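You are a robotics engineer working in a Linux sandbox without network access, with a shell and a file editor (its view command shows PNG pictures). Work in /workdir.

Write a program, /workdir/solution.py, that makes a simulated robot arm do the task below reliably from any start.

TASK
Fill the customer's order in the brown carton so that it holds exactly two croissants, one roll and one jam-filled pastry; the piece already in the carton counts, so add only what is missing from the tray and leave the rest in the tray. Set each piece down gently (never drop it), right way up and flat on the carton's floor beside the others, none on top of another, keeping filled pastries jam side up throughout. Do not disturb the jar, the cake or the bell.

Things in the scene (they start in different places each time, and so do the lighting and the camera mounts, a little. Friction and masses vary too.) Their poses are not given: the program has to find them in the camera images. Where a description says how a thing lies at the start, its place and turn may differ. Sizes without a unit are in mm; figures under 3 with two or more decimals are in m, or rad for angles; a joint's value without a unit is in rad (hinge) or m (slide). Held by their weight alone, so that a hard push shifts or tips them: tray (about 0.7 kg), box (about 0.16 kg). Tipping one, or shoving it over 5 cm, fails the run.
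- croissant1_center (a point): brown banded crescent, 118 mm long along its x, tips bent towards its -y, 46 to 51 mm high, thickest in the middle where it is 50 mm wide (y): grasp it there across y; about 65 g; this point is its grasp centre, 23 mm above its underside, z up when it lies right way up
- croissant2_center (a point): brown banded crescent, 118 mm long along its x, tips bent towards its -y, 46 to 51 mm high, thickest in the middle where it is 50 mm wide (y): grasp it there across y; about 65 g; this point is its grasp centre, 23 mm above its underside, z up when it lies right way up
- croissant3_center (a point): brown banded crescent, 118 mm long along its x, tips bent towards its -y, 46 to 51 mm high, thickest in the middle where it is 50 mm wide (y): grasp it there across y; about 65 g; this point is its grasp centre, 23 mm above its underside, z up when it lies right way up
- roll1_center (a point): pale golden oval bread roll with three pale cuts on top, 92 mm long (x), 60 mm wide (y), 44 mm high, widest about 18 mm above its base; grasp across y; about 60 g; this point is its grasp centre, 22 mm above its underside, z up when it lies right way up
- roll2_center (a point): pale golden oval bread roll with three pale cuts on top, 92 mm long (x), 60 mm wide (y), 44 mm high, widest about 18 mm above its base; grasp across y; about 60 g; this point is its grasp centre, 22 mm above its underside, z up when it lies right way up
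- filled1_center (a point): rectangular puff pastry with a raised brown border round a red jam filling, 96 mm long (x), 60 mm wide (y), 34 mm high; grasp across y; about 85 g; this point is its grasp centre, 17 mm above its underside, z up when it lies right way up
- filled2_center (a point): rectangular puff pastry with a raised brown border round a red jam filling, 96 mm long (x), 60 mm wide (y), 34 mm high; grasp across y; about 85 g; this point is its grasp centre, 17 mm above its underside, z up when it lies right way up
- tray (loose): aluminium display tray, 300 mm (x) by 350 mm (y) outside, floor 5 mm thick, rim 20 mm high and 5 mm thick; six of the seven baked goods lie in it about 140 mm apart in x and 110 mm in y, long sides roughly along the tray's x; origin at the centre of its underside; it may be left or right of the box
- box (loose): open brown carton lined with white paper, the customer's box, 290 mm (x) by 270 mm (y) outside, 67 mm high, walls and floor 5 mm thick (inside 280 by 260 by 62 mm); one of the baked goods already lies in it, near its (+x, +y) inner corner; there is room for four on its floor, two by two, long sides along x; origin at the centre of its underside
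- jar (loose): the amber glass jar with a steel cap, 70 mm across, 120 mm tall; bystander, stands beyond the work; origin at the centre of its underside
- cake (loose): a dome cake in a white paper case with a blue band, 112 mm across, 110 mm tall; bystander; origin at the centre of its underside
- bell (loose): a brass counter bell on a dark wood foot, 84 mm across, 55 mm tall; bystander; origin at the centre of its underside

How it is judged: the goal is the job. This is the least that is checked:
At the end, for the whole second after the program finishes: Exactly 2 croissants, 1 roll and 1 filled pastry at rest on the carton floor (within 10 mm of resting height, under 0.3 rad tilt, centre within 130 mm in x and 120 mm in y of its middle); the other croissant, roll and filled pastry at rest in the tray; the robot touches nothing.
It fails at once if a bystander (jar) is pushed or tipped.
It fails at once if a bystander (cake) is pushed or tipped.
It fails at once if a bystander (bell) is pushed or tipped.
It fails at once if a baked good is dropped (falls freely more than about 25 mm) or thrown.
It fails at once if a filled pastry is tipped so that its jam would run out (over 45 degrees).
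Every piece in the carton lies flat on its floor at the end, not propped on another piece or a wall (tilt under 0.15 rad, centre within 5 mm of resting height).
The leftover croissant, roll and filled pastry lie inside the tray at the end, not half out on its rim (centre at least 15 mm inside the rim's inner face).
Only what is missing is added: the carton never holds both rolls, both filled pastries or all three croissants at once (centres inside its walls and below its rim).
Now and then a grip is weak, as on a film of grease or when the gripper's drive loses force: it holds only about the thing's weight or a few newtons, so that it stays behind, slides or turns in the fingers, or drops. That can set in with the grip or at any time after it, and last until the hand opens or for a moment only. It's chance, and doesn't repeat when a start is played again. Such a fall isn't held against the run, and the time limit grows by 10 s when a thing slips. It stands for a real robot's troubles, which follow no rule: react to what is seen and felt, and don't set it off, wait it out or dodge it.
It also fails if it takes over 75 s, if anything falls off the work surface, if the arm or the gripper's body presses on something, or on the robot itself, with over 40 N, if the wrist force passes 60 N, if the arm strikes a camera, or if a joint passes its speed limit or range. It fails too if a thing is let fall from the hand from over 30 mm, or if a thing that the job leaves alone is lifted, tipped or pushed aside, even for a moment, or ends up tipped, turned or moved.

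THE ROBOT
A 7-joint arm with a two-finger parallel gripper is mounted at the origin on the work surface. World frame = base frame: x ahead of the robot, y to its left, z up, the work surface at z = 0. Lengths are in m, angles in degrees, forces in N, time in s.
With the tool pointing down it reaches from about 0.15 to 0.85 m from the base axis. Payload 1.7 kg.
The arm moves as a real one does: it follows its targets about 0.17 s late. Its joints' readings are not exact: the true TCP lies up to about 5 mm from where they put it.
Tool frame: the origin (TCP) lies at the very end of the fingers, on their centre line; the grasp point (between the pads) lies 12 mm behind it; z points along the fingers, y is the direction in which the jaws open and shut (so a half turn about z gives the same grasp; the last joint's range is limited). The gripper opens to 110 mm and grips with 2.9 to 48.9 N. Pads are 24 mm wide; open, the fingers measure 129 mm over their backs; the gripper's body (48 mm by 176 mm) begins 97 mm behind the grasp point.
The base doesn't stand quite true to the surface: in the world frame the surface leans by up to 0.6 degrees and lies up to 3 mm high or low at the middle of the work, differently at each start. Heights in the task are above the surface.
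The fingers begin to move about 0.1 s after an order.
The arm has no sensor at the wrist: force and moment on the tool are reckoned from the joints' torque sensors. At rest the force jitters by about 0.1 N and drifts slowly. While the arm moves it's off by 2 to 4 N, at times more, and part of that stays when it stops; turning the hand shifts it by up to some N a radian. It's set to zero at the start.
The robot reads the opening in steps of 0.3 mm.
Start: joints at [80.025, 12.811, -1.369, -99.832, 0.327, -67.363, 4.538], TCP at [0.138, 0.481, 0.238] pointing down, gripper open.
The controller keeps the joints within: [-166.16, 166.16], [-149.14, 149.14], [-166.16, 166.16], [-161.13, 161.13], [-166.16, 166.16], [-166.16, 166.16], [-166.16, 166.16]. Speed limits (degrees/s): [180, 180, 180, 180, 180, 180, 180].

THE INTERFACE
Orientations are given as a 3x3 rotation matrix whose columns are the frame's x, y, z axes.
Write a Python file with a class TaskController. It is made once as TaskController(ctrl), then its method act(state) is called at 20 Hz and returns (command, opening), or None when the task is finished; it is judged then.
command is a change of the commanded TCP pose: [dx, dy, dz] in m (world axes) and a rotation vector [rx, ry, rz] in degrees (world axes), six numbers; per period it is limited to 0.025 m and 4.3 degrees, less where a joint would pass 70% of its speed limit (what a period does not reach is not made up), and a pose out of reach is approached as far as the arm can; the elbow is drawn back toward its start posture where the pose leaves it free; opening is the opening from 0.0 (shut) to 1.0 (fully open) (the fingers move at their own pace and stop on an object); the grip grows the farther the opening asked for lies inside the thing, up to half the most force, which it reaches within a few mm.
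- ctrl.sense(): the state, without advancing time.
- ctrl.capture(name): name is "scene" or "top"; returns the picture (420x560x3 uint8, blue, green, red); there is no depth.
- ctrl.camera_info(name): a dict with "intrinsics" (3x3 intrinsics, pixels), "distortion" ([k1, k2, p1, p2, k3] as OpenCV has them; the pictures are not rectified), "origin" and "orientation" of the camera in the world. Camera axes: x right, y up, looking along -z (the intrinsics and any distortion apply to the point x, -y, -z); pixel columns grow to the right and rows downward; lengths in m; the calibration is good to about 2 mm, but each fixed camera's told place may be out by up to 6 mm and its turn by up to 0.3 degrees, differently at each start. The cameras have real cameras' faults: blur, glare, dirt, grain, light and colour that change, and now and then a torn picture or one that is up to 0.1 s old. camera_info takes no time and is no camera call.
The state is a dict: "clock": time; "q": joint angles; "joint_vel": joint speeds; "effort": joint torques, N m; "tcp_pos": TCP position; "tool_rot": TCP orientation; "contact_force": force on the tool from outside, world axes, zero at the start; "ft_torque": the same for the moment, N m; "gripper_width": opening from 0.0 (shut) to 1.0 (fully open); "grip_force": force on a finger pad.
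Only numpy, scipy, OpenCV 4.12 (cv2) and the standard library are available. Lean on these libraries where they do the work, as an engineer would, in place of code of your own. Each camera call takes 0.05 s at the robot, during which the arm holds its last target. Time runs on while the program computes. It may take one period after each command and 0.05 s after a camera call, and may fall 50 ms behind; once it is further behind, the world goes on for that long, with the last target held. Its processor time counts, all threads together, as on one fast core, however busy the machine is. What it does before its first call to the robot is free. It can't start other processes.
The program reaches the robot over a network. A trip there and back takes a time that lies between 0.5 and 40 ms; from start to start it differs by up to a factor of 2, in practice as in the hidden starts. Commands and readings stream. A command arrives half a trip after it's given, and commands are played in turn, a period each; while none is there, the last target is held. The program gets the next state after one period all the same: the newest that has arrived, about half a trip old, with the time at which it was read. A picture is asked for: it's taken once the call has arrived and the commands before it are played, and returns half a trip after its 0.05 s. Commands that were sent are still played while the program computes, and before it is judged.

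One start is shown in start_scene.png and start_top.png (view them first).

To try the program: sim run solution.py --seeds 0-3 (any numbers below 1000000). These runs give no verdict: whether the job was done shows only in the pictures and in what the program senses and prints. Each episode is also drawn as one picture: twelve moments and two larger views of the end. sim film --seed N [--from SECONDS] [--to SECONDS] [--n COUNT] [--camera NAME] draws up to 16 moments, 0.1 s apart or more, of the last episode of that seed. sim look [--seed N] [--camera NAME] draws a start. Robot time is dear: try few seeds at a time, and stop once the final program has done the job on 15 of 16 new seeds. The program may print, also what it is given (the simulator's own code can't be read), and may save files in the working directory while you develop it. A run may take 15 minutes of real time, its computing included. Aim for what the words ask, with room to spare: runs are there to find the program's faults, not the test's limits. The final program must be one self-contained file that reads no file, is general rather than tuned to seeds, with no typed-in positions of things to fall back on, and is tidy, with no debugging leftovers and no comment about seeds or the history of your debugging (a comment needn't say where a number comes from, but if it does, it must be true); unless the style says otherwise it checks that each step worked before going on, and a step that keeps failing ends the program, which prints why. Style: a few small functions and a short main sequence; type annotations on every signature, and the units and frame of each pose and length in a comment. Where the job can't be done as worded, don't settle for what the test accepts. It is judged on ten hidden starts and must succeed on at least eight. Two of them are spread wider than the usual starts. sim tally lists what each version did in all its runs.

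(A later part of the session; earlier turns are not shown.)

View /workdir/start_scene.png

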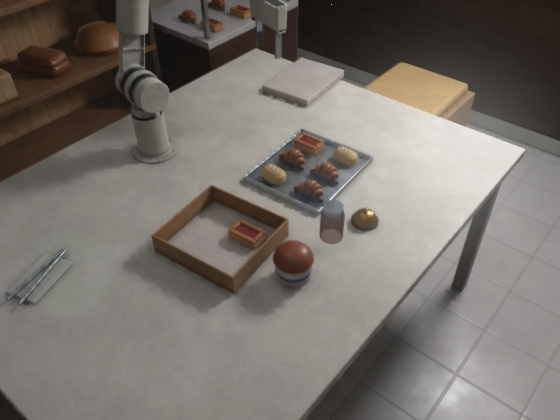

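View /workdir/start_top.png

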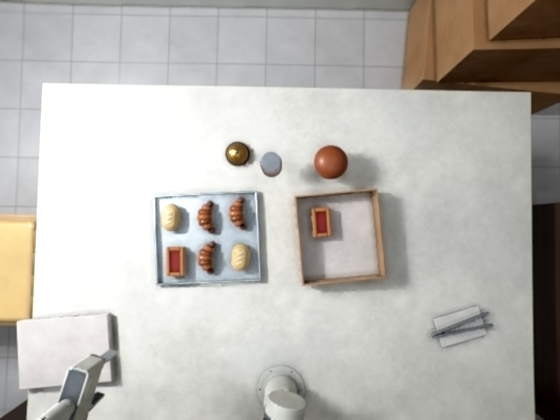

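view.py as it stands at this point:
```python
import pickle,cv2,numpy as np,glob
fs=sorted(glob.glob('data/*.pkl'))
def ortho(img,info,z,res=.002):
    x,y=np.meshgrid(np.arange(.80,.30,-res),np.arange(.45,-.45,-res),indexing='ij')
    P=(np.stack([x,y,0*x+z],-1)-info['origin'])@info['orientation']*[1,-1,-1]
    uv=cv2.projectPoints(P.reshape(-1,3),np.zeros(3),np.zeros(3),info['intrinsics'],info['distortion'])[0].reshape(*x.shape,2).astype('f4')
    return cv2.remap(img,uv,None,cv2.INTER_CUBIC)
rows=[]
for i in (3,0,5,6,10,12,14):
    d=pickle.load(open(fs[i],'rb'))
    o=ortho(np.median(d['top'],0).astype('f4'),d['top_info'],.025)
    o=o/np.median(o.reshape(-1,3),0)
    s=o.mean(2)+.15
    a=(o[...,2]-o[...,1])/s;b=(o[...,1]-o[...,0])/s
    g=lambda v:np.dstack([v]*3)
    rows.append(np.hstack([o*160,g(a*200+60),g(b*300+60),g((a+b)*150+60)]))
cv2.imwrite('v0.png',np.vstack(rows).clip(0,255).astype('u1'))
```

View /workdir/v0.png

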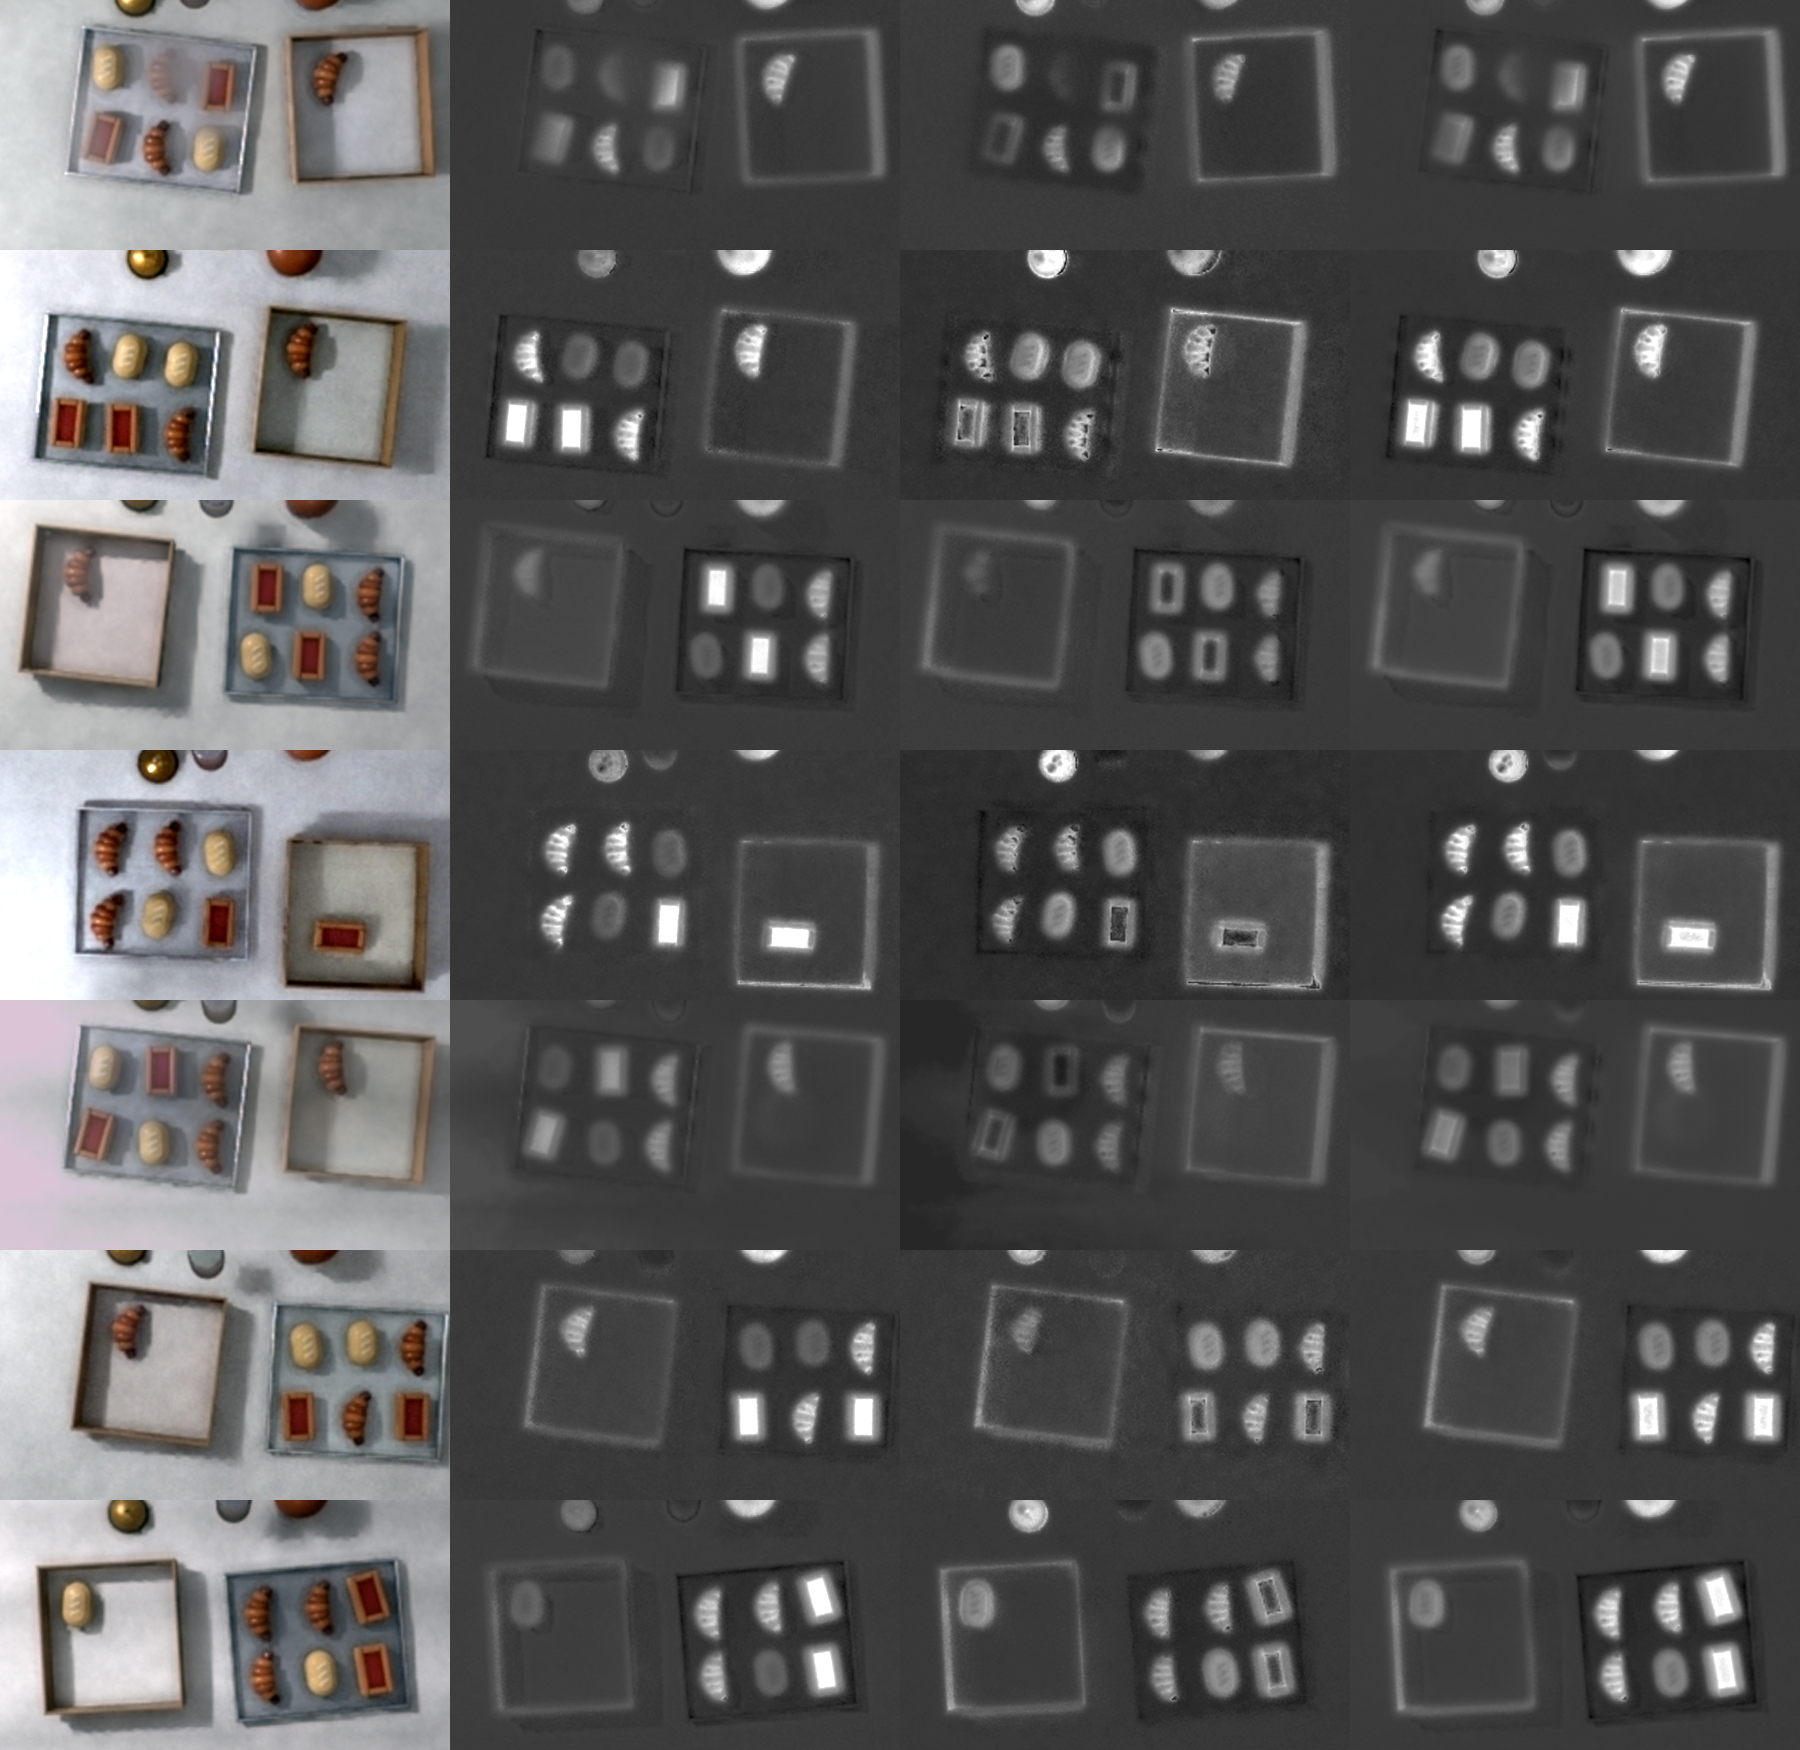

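```bash
cd /workdir; cat > vis.py <<'E'
"""Fill the carton with two croissants, one roll and one filled pastry.

Lengths are in m, angles in degrees, forces in N and times in s. Poses are in the world
(base) frame unless a comment says otherwise; a yaw is a turn about the world's z axis.
"""
from collections import Counter
from dataclasses import dataclass, replace
from typing import Any, Generator, Iterable, Optional

import cv2
import numpy as np
from scipy import ndimage
from scipy.optimize import linear_sum_assignment
from scipy.spatial.transform import Rotation

cv2.setNumThreads(1)

ORDER = Counter(croissant=2, roll=1, filled=1)
STOCK = Counter(croissant=3, roll=2, filled=2, cake=1, bell=1)

# Heights above the work surface, m.
FLOOR_Z, RIM_Z, CARTON_Z = 0.005, 0.020, 0.067
WALL = 0.005  # m, thickness of the carton's walls and of the tray's rim
PIXEL = 0.002  # m, cell of every map


def box(length: float, width: float) -> np.ndarray:
    """Corners (m) of a rectangle about the origin, `length` along x."""
    return np.array([[1, 1], [-1, 1], [-1, -1], [1, -1]]) * [length / 2, width / 2]


def oval(length: float, width: float, power: float = 1.0) -> np.ndarray:
    """Outline (m) of an ellipse about the origin; a power under 1 makes it squarer."""
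    turn = np.linspace(0, 2 * np.pi, 32, endpoint=False)
    unit = np.c_[np.cos(turn), np.sin(turn)]
    return np.sign(unit) * np.abs(unit) ** power * [length / 2, width / 2]


HALF_CROISSANT = np.array([[8, 25], [24, 19], [40, 7], [52, -8], [59, -22], [53, -28],
                           [40, -25], [24, -25], [8, -25]]) / 1000
# Outlines seen from above, m, each in its thing's own frame.
OUTLINE = {
    "croissant": np.r_[HALF_CROISSANT, HALF_CROISSANT[::-1] * [-1, 1]],
    "roll": oval(0.092, 0.060, 0.8), "filled": box(0.096, 0.060),
    "cake": oval(0.120, 0.120), "bell": oval(0.080, 0.080),
    "tray": box(0.300, 0.350), "carton": box(0.290, 0.270),
}
# Colours as (redness, yellowness); only their proportions matter.
COLOUR = {"croissant": (0.8, 0.45), "roll": (0.25, 0.45), "filled": (0.5, 0.45),
          "cake": (0.9, 0.4), "bell": (0.3, 0.6), "jam": (1.2, 0.0)}
JAM = box(0.072, 0.036)  # m, in the filled pastry's frame


@dataclass(frozen=True)
class Thing:
    """Something that lies on the work surface; its pose also serves as a planar frame."""
    kind: str
    xy: np.ndarray  # m, world
    yaw: float = 0.0  # degrees, of its x axis
    score: float = 0.0  # correlation of its template with the picture

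    def axes(self) -> np.ndarray:
        """Its x and y axes in the world, as columns."""
        c, s = np.cos(np.radians(self.yaw)), np.sin(np.radians(self.yaw))
        return np.array([[c, -s], [s, c]])

    def to_world(self, points: np.ndarray) -> np.ndarray:
        """Points (m) from its own frame into the world."""
        return points @ self.axes().T + self.xy

    def to_local(self, points: np.ndarray) -> np.ndarray:
        """Points (m) from the world into its own frame."""
        return (points - self.xy) @ self.axes()

    def outline(self) -> np.ndarray:
        """Its outline, m, world."""
        return self.to_world(OUTLINE[self.kind])

    def depth(self, xy: np.ndarray) -> float:
        """How far (m) a world point lies inside its outline; negative outside."""
        return cv2.pointPolygonTest(self.outline().astype("f4"), tuple(map(float, xy)), True)


# ---------------------------------------------------------------- maps
# A map is an image of a level plane about a frame's origin: columns run along the
# frame's x axis and rows along its y axis, PIXEL apart.

WORK = Thing("work", np.array([0.52, 0.0]))  # frame of the maps of the whole work area
WORK_SIZE = np.array([0.80, 1.20])  # m


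def blank(size: Iterable[float]) -> np.ndarray:
    """An empty map that spans `size` (m, x and y)."""
    return np.zeros([2 * round(s / PIXEL / 2) + 1 for s in size][::-1], "f4")


def middle(image: np.ndarray) -> np.ndarray:
    """Column and row of a map's origin."""
    return (np.array(image.shape[1::-1]) - 1) / 2


def paint(image: np.ndarray, polygon: np.ndarray, value: Any = 1.0) -> np.ndarray:
    """Fill a polygon (m, the map's frame) in a map."""
    corners = np.round((polygon / PIXEL + middle(image)) * 16).astype(np.int32)
    return cv2.fillPoly(image, [corners], value, shift=4)


def blur(image: np.ndarray, sigma: float) -> np.ndarray:
    """A map smoothed over `sigma` (m)."""
    return cv2.GaussianBlur(image, (0, 0), sigma / PIXEL)


def rectify(picture: np.ndarray, camera: dict, z: float) -> np.ndarray:
    """The work area's map at height `z` (m, world), from a camera's picture."""
    grid = blank(WORK_SIZE)
    corner = np.r_[WORK.xy - middle(grid) * PIXEL, z] - camera["origin"]
    cell_to_ray = (camera["orientation"] * [1, -1, -1]).T @ np.c_[np.eye(3, 2) * PIXEL, corner]
    maps = cv2.initUndistortRectifyMap(camera["intrinsics"], camera["distortion"],
                                       np.linalg.inv(cell_to_ray), np.eye(3),
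                                       grid.shape[::-1], cv2.CV_32FC1)
    return cv2.remap(picture, *maps, cv2.INTER_LINEAR, borderMode=cv2.BORDER_REPLICATE)


def seen_on(points: np.ndarray, camera: dict, z: float) -> np.ndarray:
    """Where world points (m, x y z) appear on the map at height `z` (m, world x y)."""
    rays = points - camera["origin"]
    return camera["origin"][:2] + rays[:, :2] * (z - camera["origin"][2]) / rays[:, 2:]


def chroma(view: np.ndarray) -> np.ndarray:
    """Redness and yellowness of a colour map, with the work surface taken as grey."""
    blue, green, red = cv2.split(view / np.median(view[::4, ::4], axis=(0, 1)).astype("f4"))
    return np.dstack([red - green, green - blue]) / ((blue + green + red) / 3 + 0.25)[..., None]


def match(image: np.ndarray, template: np.ndarray, guess: Thing, reach: float,
          turns: Iterable[float], coarse: int = 1) -> Thing:
    """The pose, within `reach` (m) and `turns` (degrees) of the guess, at which a template
    fits a map of the work area best. The search visits every `coarse`-th cell."""
    template = template[::coarse, ::coarse]
    margin = round(reach / PIXEL / coarse)
    size = np.array(template.shape[1::-1]) + 2 * margin
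    best = replace(guess, score=-1.0)
    for turn in turns:
        frame = replace(guess, yaw=guess.yaw + turn)
        corner = WORK.to_local(frame.to_world(-(size - 1) / 2 * coarse * PIXEL))
        warp = np.c_[frame.axes() * coarse, corner / PIXEL + middle(image)]
        patch = cv2.warpAffine(image, warp, tuple(size), borderMode=cv2.BORDER_REPLICATE,
                               flags=cv2.INTER_LINEAR | cv2.WARP_INVERSE_MAP)
        _, score, _, cell = cv2.minMaxLoc(cv2.matchTemplate(patch, template, cv2.TM_CCOEFF_NORMED))
        if score > best.score:
            shift = (np.array(cell) - margin) * coarse * PIXEL
            best = replace(frame, xy=frame.to_world(shift), score=score)
    return best


# ---------------------------------------------------------------- perception

def colour_template(kind: str) -> np.ndarray:
    """A baked good or a bystander as it looks in a chroma map."""
    image = np.dstack([blank(2 * np.abs(OUTLINE[kind]).max(axis=0) + 0.024)] * 2)
    paint(image, OUTLINE[kind], COLOUR[kind])
    if kind == "filled":
        paint(image, JAM, COLOUR["jam"])
    return blur(image, 0.004)


TEMPLATE = {kind: colour_template(kind) for kind in STOCK}


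def frame_template(kind: str, sigma: float) -> np.ndarray:
    """The top edge of the tray or the carton, smoothed over `sigma` (m)."""
    size = np.ptp(OUTLINE[kind], axis=0)
    return blur(paint(paint(blank(size + 0.04), box(*size)), box(*size - 2 * WALL - PIXEL), 0), sigma)


def wall_template(carton: Thing, camera: dict) -> np.ndarray:
    """The carton's brown walls, in perspective, on the map at the height of their top."""
    def lifted(outline: np.ndarray, z: float) -> np.ndarray:
        return carton.to_local(seen_on(np.c_[carton.to_world(outline), [z] * 4], camera, CARTON_Z))

    size = np.ptp(OUTLINE["carton"], axis=0)
    outer, inner = box(*size), box(*size - 2 * WALL)
    body = cv2.convexHull(np.r_[outer, lifted(outer, 0.0)].astype("f4"))[:, 0]
    floor = paint(blank(size + 0.06), inner) * paint(blank(size + 0.06), lifted(inner, FLOOR_Z))
    return blur(paint(blank(size + 0.06), body) - cv2.erode(floor, np.ones((2, 2))), 0.003)


def find_carton(picture: np.ndarray, camera: dict, last: Optional[Thing]) -> Thing:
    """Fit the carton to the thin brown lines in the picture."""
    warmth = blur(chroma(rectify(picture, camera, CARTON_Z)).sum(axis=2), 0.002)
    lines = np.clip(cv2.morphologyEx(warmth, cv2.MORPH_TOPHAT, np.ones((15, 15))), 0, 0.3)
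    if last is None:
        rough = match(blur(lines, 0.004), frame_template("carton", 0.007),
                      replace(WORK, kind="carton"), 0.40, np.arange(-45, 45, 4), coarse=4)
        guesses = [rough, replace(rough, yaw=rough.yaw + 90)]
    else:
        guesses = [last]
    fits = [match(lines, wall_template(g, camera), g, 0.024, np.arange(-4, 4.1, 1)) for g in guesses]
    best = max(fits, key=lambda fit: fit.score)
    return match(lines, wall_template(best, camera), best, 0.004, np.arange(-1, 1.1, 0.25))


def find_things(picture: np.ndarray, camera: dict) -> list[Thing]:
    """Share the known stock of coloured things out among the picture's warm blobs."""
    colours = chroma(rectify(picture, camera, 0.030))
    solid = cv2.morphologyEx(blur(colours.sum(axis=2), 0.002), cv2.MORPH_OPEN, np.ones((13, 13)))
    blobs = blur(solid, 0.012) - blur(solid, 0.030)
    peaks = np.argwhere((blobs == cv2.dilate(blobs, np.ones((21, 21)))) & (blobs > 0.008))
    peaks = peaks[np.argsort(-blobs[tuple(peaks.T)])][:16, ::-1]
    turns = {"croissant": 360, "roll": 180, "filled": 180, "cake": 1, "bell": 1}
    fits = [{kind: match(colours, TEMPLATE[kind], Thing(kind, xy), 0.020,
                         np.arange(0, turns[kind], 15), coarse=2) for kind in STOCK}
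            for xy in WORK.to_world((peaks - middle(blobs)) * PIXEL)]
    kinds = list(STOCK.elements())
    rows, columns = linear_sum_assignment([[-fit[kind].score for kind in kinds] for fit in fits])
    global DBG; DBG=[(round(fits[r][kinds[c]].score-max(f.score for k,f in fits[r].items() if k!=kinds[c]),2)) for r,c in zip(rows,columns)], [round(max(f.score for f in fits[r].values()),2) for r in range(len(fits)) if r not in rows]
    return [match(colours, TEMPLATE[kinds[c]], fits[r][kinds[c]], 0.006, np.arange(-12, 12.1, 1.5))
            for r, c in zip(rows, columns)]


def find_tray(picture: np.ndarray, camera: dict, carton: Thing, things: list[Thing]) -> Thing:
    """Fit the tray's rim to the sharp edges around the pieces outside the carton."""
    grey = np.log(rectify(picture, camera, RIM_Z).mean(axis=2) + 10)
    edges = np.minimum(np.abs(blur(grey, 0.002) - blur(grey, 0.005)), 0.06)
    for thing in [carton, *things]:
        paint(edges, WORK.to_local(thing.to_world(OUTLINE[thing.kind] * 1.15)), 0)
    centre = np.mean([t.xy for t in things if t.kind in ORDER and carton.depth(t.xy) < 0], axis=0)
    rough = match(blur(edges, 0.004), frame_template("tray", 0.006), Thing("tray", centre),
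                  0.06, np.arange(-90, 90, 3), coarse=3)
    return match(edges, frame_template("tray", 0.003), rough, 0.010, np.arange(-3, 3.1, 0.5))
E
cat > tv.py <<'E'
import pickle,cv2,numpy as np,glob,time,sys,importlib
V=importlib.import_module(sys.argv[1] if len(sys.argv)>1 else 'vis')
fs=sorted(glob.glob('data/*.pkl'));T=[];avg={k:[] for k in V.ORDER}
for f in fs:
    d=pickle.load(open(f,'rb'));p=np.median(d['top'],0).astype('f4');c=d['top_info']
    t0=time.process_time();ca=V.find_carton(p,c,None);t1=time.process_time();th=V.find_things(p,c);t2=time.process_time();tr=V.find_tray(p,c,ca,th);t3=time.process_time()
    print(f[5:],'t',np.round(np.diff([t0,t1,t2,t3]),2),'carton',ca.xy.round(3),ca.yaw,round(ca.score,2),'tray',tr.xy.round(3),tr.yaw,round(tr.score,2),' '.join(f'{t.kind[:2]}{t.score:.2f}' for t in th),getattr(V,'DBG',''))
    o=V.rectify(p,c,.03);o=o/np.median(o,(0,1))*170;S=2
    for t in th:
        if t.kind in avg:
            w=np.c_[t.axes()*.125,V.WORK.to_local(t.to_world(np.array([-.08,-.05])))/.002+V.middle(o)]
            avg[t.kind].append(cv2.warpAffine(o,w,(641,401),flags=cv2.INTER_CUBIC|cv2.WARP_INVERSE_MAP))
    m=V.middle(o);o=cv2.resize(o.clip(0,255).astype('u1'),None,fx=S,fy=S)
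    for t in th+[ca,tr]:
        z={'carton':.067,'tray':.02}.get(t.kind,.03);q=t.outline();q=V.seen_on(np.c_[q,[z]*len(q)],c,.03)
        cv2.polylines(o,[(((V.WORK.to_local(q)/.002+m+.5)*S-.5)*16).astype('i4')],True,(0,255,0),1,cv2.LINE_AA,4)
    T.append(o.transpose(1,0,2)[::-1,::-1][130:640,130:1090])
for k in range(0,len(T),8):
    t=T[k:k+8];t+=[t[0]*0]*(8-len(t))
    cv2.imwrite(f'v{k//8}.png',np.vstack([np.hstack(t[i:i+2]) for i in range(0,8,2)]))
A=[]
for k,a in avg.items():
    a=np.mean(a,0).clip(0,255).astype('u1');cv2.polylines(a,[(V.OUTLINE[k]*4000+[320,200]).astype('i4')],True,(0,255,0));cv2.drawMarker(a,(320,200),(255,0,0));A.append(a)
cv2.imwrite('avg.png',np.hstack(A))
E
python3 tv.py
```

View /workdir/v0.png

View /workdir/avg.png

```text
g00.pkl t [0.06 0.44 0.06] carton [ 0.526 -0.203] -6.25 0.81 tray [0.515 0.197] -5.0 0.41 fi0.96 fi0.96 be0.94 cr0.92 cr0.93 ca0.88 cr0.92 ro0.93 ro0.94 ([0.18, 0.18, 0.07, 0.13, 0.13, 0.04, 0.08, 0.04, 0.05], [0.93, 0.93, 0.79, 0.93, 0.65, 0.67, 0.57])
g01.pkl t [0.05 0.43 0.05] carton [0.566 0.255] -4.5 0.86 tray [ 0.569 -0.157] 0.0 0.47 cr0.93 cr0.93 fi0.96 fi0.96 cr0.93 be0.91 ca0.91 ro0.97 ro0.97 ([0.17, 0.17, 0.15, 0.14, 0.17, 0.08, 0.06, 0.06, 0.06], [0.83, 0.93, 0.93, 0.96, 0.96, 0.37, 0.4])
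g02.pkl t [0.05 0.41 0.05] carton [0.543 0.314] -1.25 0.87 tray [ 0.534 -0.115] 7.5 0.46 cr0.93 fi0.97 fi0.97 cr0.93 cr0.92 be0.90 ca0.89 ro0.94 ro0.94 ([0.12, 0.15, 0.16, 0.14, 0.12, 0.03, 0.1, 0.08, 0.08], [0.95, 0.85, 0.94, 0.65, 0.52, 0.58, 0.68])
g03.pkl t [0.05 0.43 0.05] carton [ 0.586 -0.265] 3.0 0.83 tray [0.583 0.122] -6.5 0.46 cr0.94 ca0.92 be0.95 cr0.92 fi0.93 fi0.93 ro0.97 ro0.97 cr0.90 ([0.15, 0.09, 0.07, 0.17, 0.09, 0.09, 0.06, 0.06, 0.09], [0.8, 0.93, 0.87, 0.7, 0.73, 0.61, 0.63])
h7021290.pkl t [0.05 0.43 0.05] carton [ 0.526 -0.253] -4.75 0.82 tray [0.543 0.163] -4.5 0.37 fi0.94 fi0.94 cr0.93 be0.95 cr0.93 ca0.88 cr0.91 ro0.95 ro0.95 ([0.13, 0.13, 0.18, 0.07, 0.14, 0.03, 0.12, 0.03, 0.03], [0.93, 0.92, 0.76, 0.92, 0.92, 0.64, 0.66])
h7021516.pkl t [0.05 0.43 0.05] carton [0.586 0.251] -6.5 0.82 tray [ 0.543 -0.176] -3.5 0.45 fi0.97 fi0.97 cr0.92 cr0.93 ca0.90 ro0.97 ro0.97 be0.88 cr0.89 ([0.17, 0.17, 0.13, 0.14, 0.13, 0.09, 0.08, -0.08, 0.06], [0.97, 0.96, 0.87, 0.87, 0.87, 0.96, 0.65])
h7021834.pkl t [0.05 0.43 0.06] carton [ 0.473 -0.255] -2.0 0.87 tray [0.536 0.127] -1.0 0.46 fi0.97 fi0.97 cr0.92 cr0.91 cr0.92 ca0.91 be0.91 ro0.97 ro0.98 ([0.19, 0.19, 0.16, 0.14, 0.13, 0.12, 0.06, 0.07, 0.07], [0.96, 0.96, 0.86, 0.97, 0.97, 0.68, 0.65])
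h7021941.pkl t [0.05 0.43 0.06] carton [0.508 0.118] 4.5 0.85 tray [ 0.496 -0.298] -4.5 0.42 cr0.94 fi0.95 cr0.93 fi0.95 cr0.94 ca0.91 be0.95 ro0.97 ro0.97 ([0.17, 0.14, 0.18, 0.15, 0.18, 0.05, 0.08, 0.06, 0.06], [0.95, 0.95, 0.77, 0.95, 0.94, 0.51, 0.5])
h7025123.pkl t [0.05 0.44 0.06] carton [ 0.54  -0.318] -1.75 0.82 tray [0.521 0.111] 4.0 0.39 fi0.95 fi0.95 cr0.92 cr0.92 ca0.86 cr0.91 be0.92 ro0.95 ro0.95 ([0.14, 0.14, 0.15, 0.1, 0.11, 0.11, 0.06, 0.06, 0.06], [0.94, 0.94, 0.79, 0.94, 0.94, 0.72, 0.71])
h7025278.pkl t [0.05 0.45 0.06] carton [0.57  0.232] 5.5 0.85 tray [ 0.56  -0.159] 3.5 0.48 fi0.96 cr0.95 fi0.96 cr0.95 cr0.91 ca0.91 be0.93 ro0.98 ro0.97 ([0.15, 0.15, 0.15, 0.18, 0.15, 0.03, 0.06, 0.07, 0.04], [0.95, 0.95, 0.82, 0.96, 0.68, 0.59, 0.55])
h7025865.pkl t [0.06 0.44 0.06] carton [ 0.588 -0.261] -5.0 0.88 tray [0.585 0.137] -7.0 0.52 cr0.94 cr0.94 cr0.92 ca0.77 fi0.95 be0.92 fi0.97 ro0.96 ro0.96 ([0.16, 0.16, 0.08, 0.04, 0.16, 0.05, 0.21, 0.04, 0.04], [0.95, 0.95, 0.94, 0.94, 0.71, 0.7, 0.59])
h7026248.pkl t [0.05 0.45 0.06] carton [ 0.54  -0.295] 4.5 0.77 tray [0.562 0.117] -4.5 0.46 fi0.95 fi0.95 cr0.92 cr0.92 be0.94 cr0.93 ca0.90 ro0.98 ro0.98 ([0.14, 0.14, 0.17, 0.16, 0.08, 0.16, 0.06, 0.06, 0.07], [0.94, 0.94, 0.82, 0.95, 0.96, 0.7, 0.73])
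h7029019.pkl t [0.06 0.44 0.05] carton [0.571 0.144] -7.0 0.81 tray [ 0.532 -0.274] -3.5 0.45 fi0.97 fi0.97 cr0.93 cr0.94 ca0.90 cr0.91 be0.94 ro0.97 ro0.97 ([0.19, 0.19, 0.16, 0.15, 0.05, 0.1, 0.06, 0.07, 0.06], [0.97, 0.97, 0.82, 0.96, 0.96, 0.64, 0.69])
h7029022.pkl t [0.05 0.44 0.06] carton [0.501 0.269] -5.25 0.89 tray [ 0.502 -0.176] -5.0 0.43 fi0.96 fi0.96 cr0.93 cr0.94 be0.91 cr0.94 ca0.91 ro0.97 ro0.98 ([0.16, 0.15, 0.18, 0.16, 0.03, 0.17, 0.11, 0.07, 0.06], [0.95, 0.96, 0.88, 0.92, 0.92, 0.69, 0.74])
h7029509.pkl t [0.05 0.44 0.06] carton [0.526 0.223] 3.25 0.85 tray [ 0.514 -0.182] 5.0 0.41 fi0.97 fi0.97 cr0.95 cr0.95 cr0.93 be0.92 ca0.91 ro0.97 ro0.97 ([0.17, 0.17, 0.18, 0.18, 0.15, 0.05, 0.13, 0.08, 0.07], [0.96, 0.95, 0.85, 0.92, 0.59, 0.48, 0.64])
h7030414.pkl t [0.05 0.43 0.05] carton [ 0.517 -0.29 ] -2.25 0.9 tray [0.519 0.143] -6.5 0.48 fi0.95 cr0.93 cr0.92 cr0.92 fi0.95 ca0.91 be0.94 ro0.98 ro0.98 ([0.14, 0.18, 0.18, 0.18, 0.14, 0.1, 0.05, 0.07, 0.07], [0.94, 0.94, 0.84, 0.96, 0.97, 0.68, 0.6])
h7032963.pkl t [0.05 0.43 0.05] carton [ 0.444 -0.278] 1.5 0.83 tray [0.52  0.225] -2.0 0.47 cr0.93 cr0.93 fi0.96 fi0.96 cr0.91 be0.94 ca0.91 ro0.96 ro0.94 ([0.14, 0.15, 0.17, 0.17, 0.14, 0.05, 0.08, 0.06, 0.05], [0.94, 0.85, 0.73, 0.71, 0.59, 0.58, 0.58])
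h7032985.pkl t [0.05 0.43 0.05] carton [0.524 0.261] 4.75 0.93 tray [ 0.525 -0.164] -2.5 0.43 fi0.95 fi0.95 cr0.95 cr0.94 cr0.95 be0.95 ca0.92 ro0.97 ro0.97 ([0.14, 0.14, 0.19, 0.19, 0.19, 0.06, 0.11, 0.06, 0.05], [0.95, 0.87, 0.92, 0.67, 0.54, 0.55, 0.63])
h7033359.pkl t [0.05 0.44 0.06] carton [0.44  0.154] 0.75 0.87 tray [ 0.461 -0.263] -5.5 0.39 cr0.94 fi0.96 fi0.96 cr0.95 cr0.93 be0.94 ca0.92 ro0.98 ro0.92 ([0.18, 0.12, 0.12, 0.17, 0.17, 0.06, 0.12, 0.07, 0.03], [0.93, 0.93, 0.85, 0.85, 0.9, 0.57, 0.66])
h7034146.pkl t [0.06 0.44 0.06] carton [0.545 0.217] 0.75 0.82 tray [ 0.539 -0.204] -6.0 0.43 fi0.96 fi0.96 cr0.93 cr0.92 cr0.89 ca0.90 ro0.97 be0.92 ro0.97 ([0.18, 0.18, 0.17, 0.17, 0.11, 0.07, 0.06, -0.05, 0.06], [0.96, 0.96, 0.79, 0.91, 0.67, 0.66, 0.51])
```

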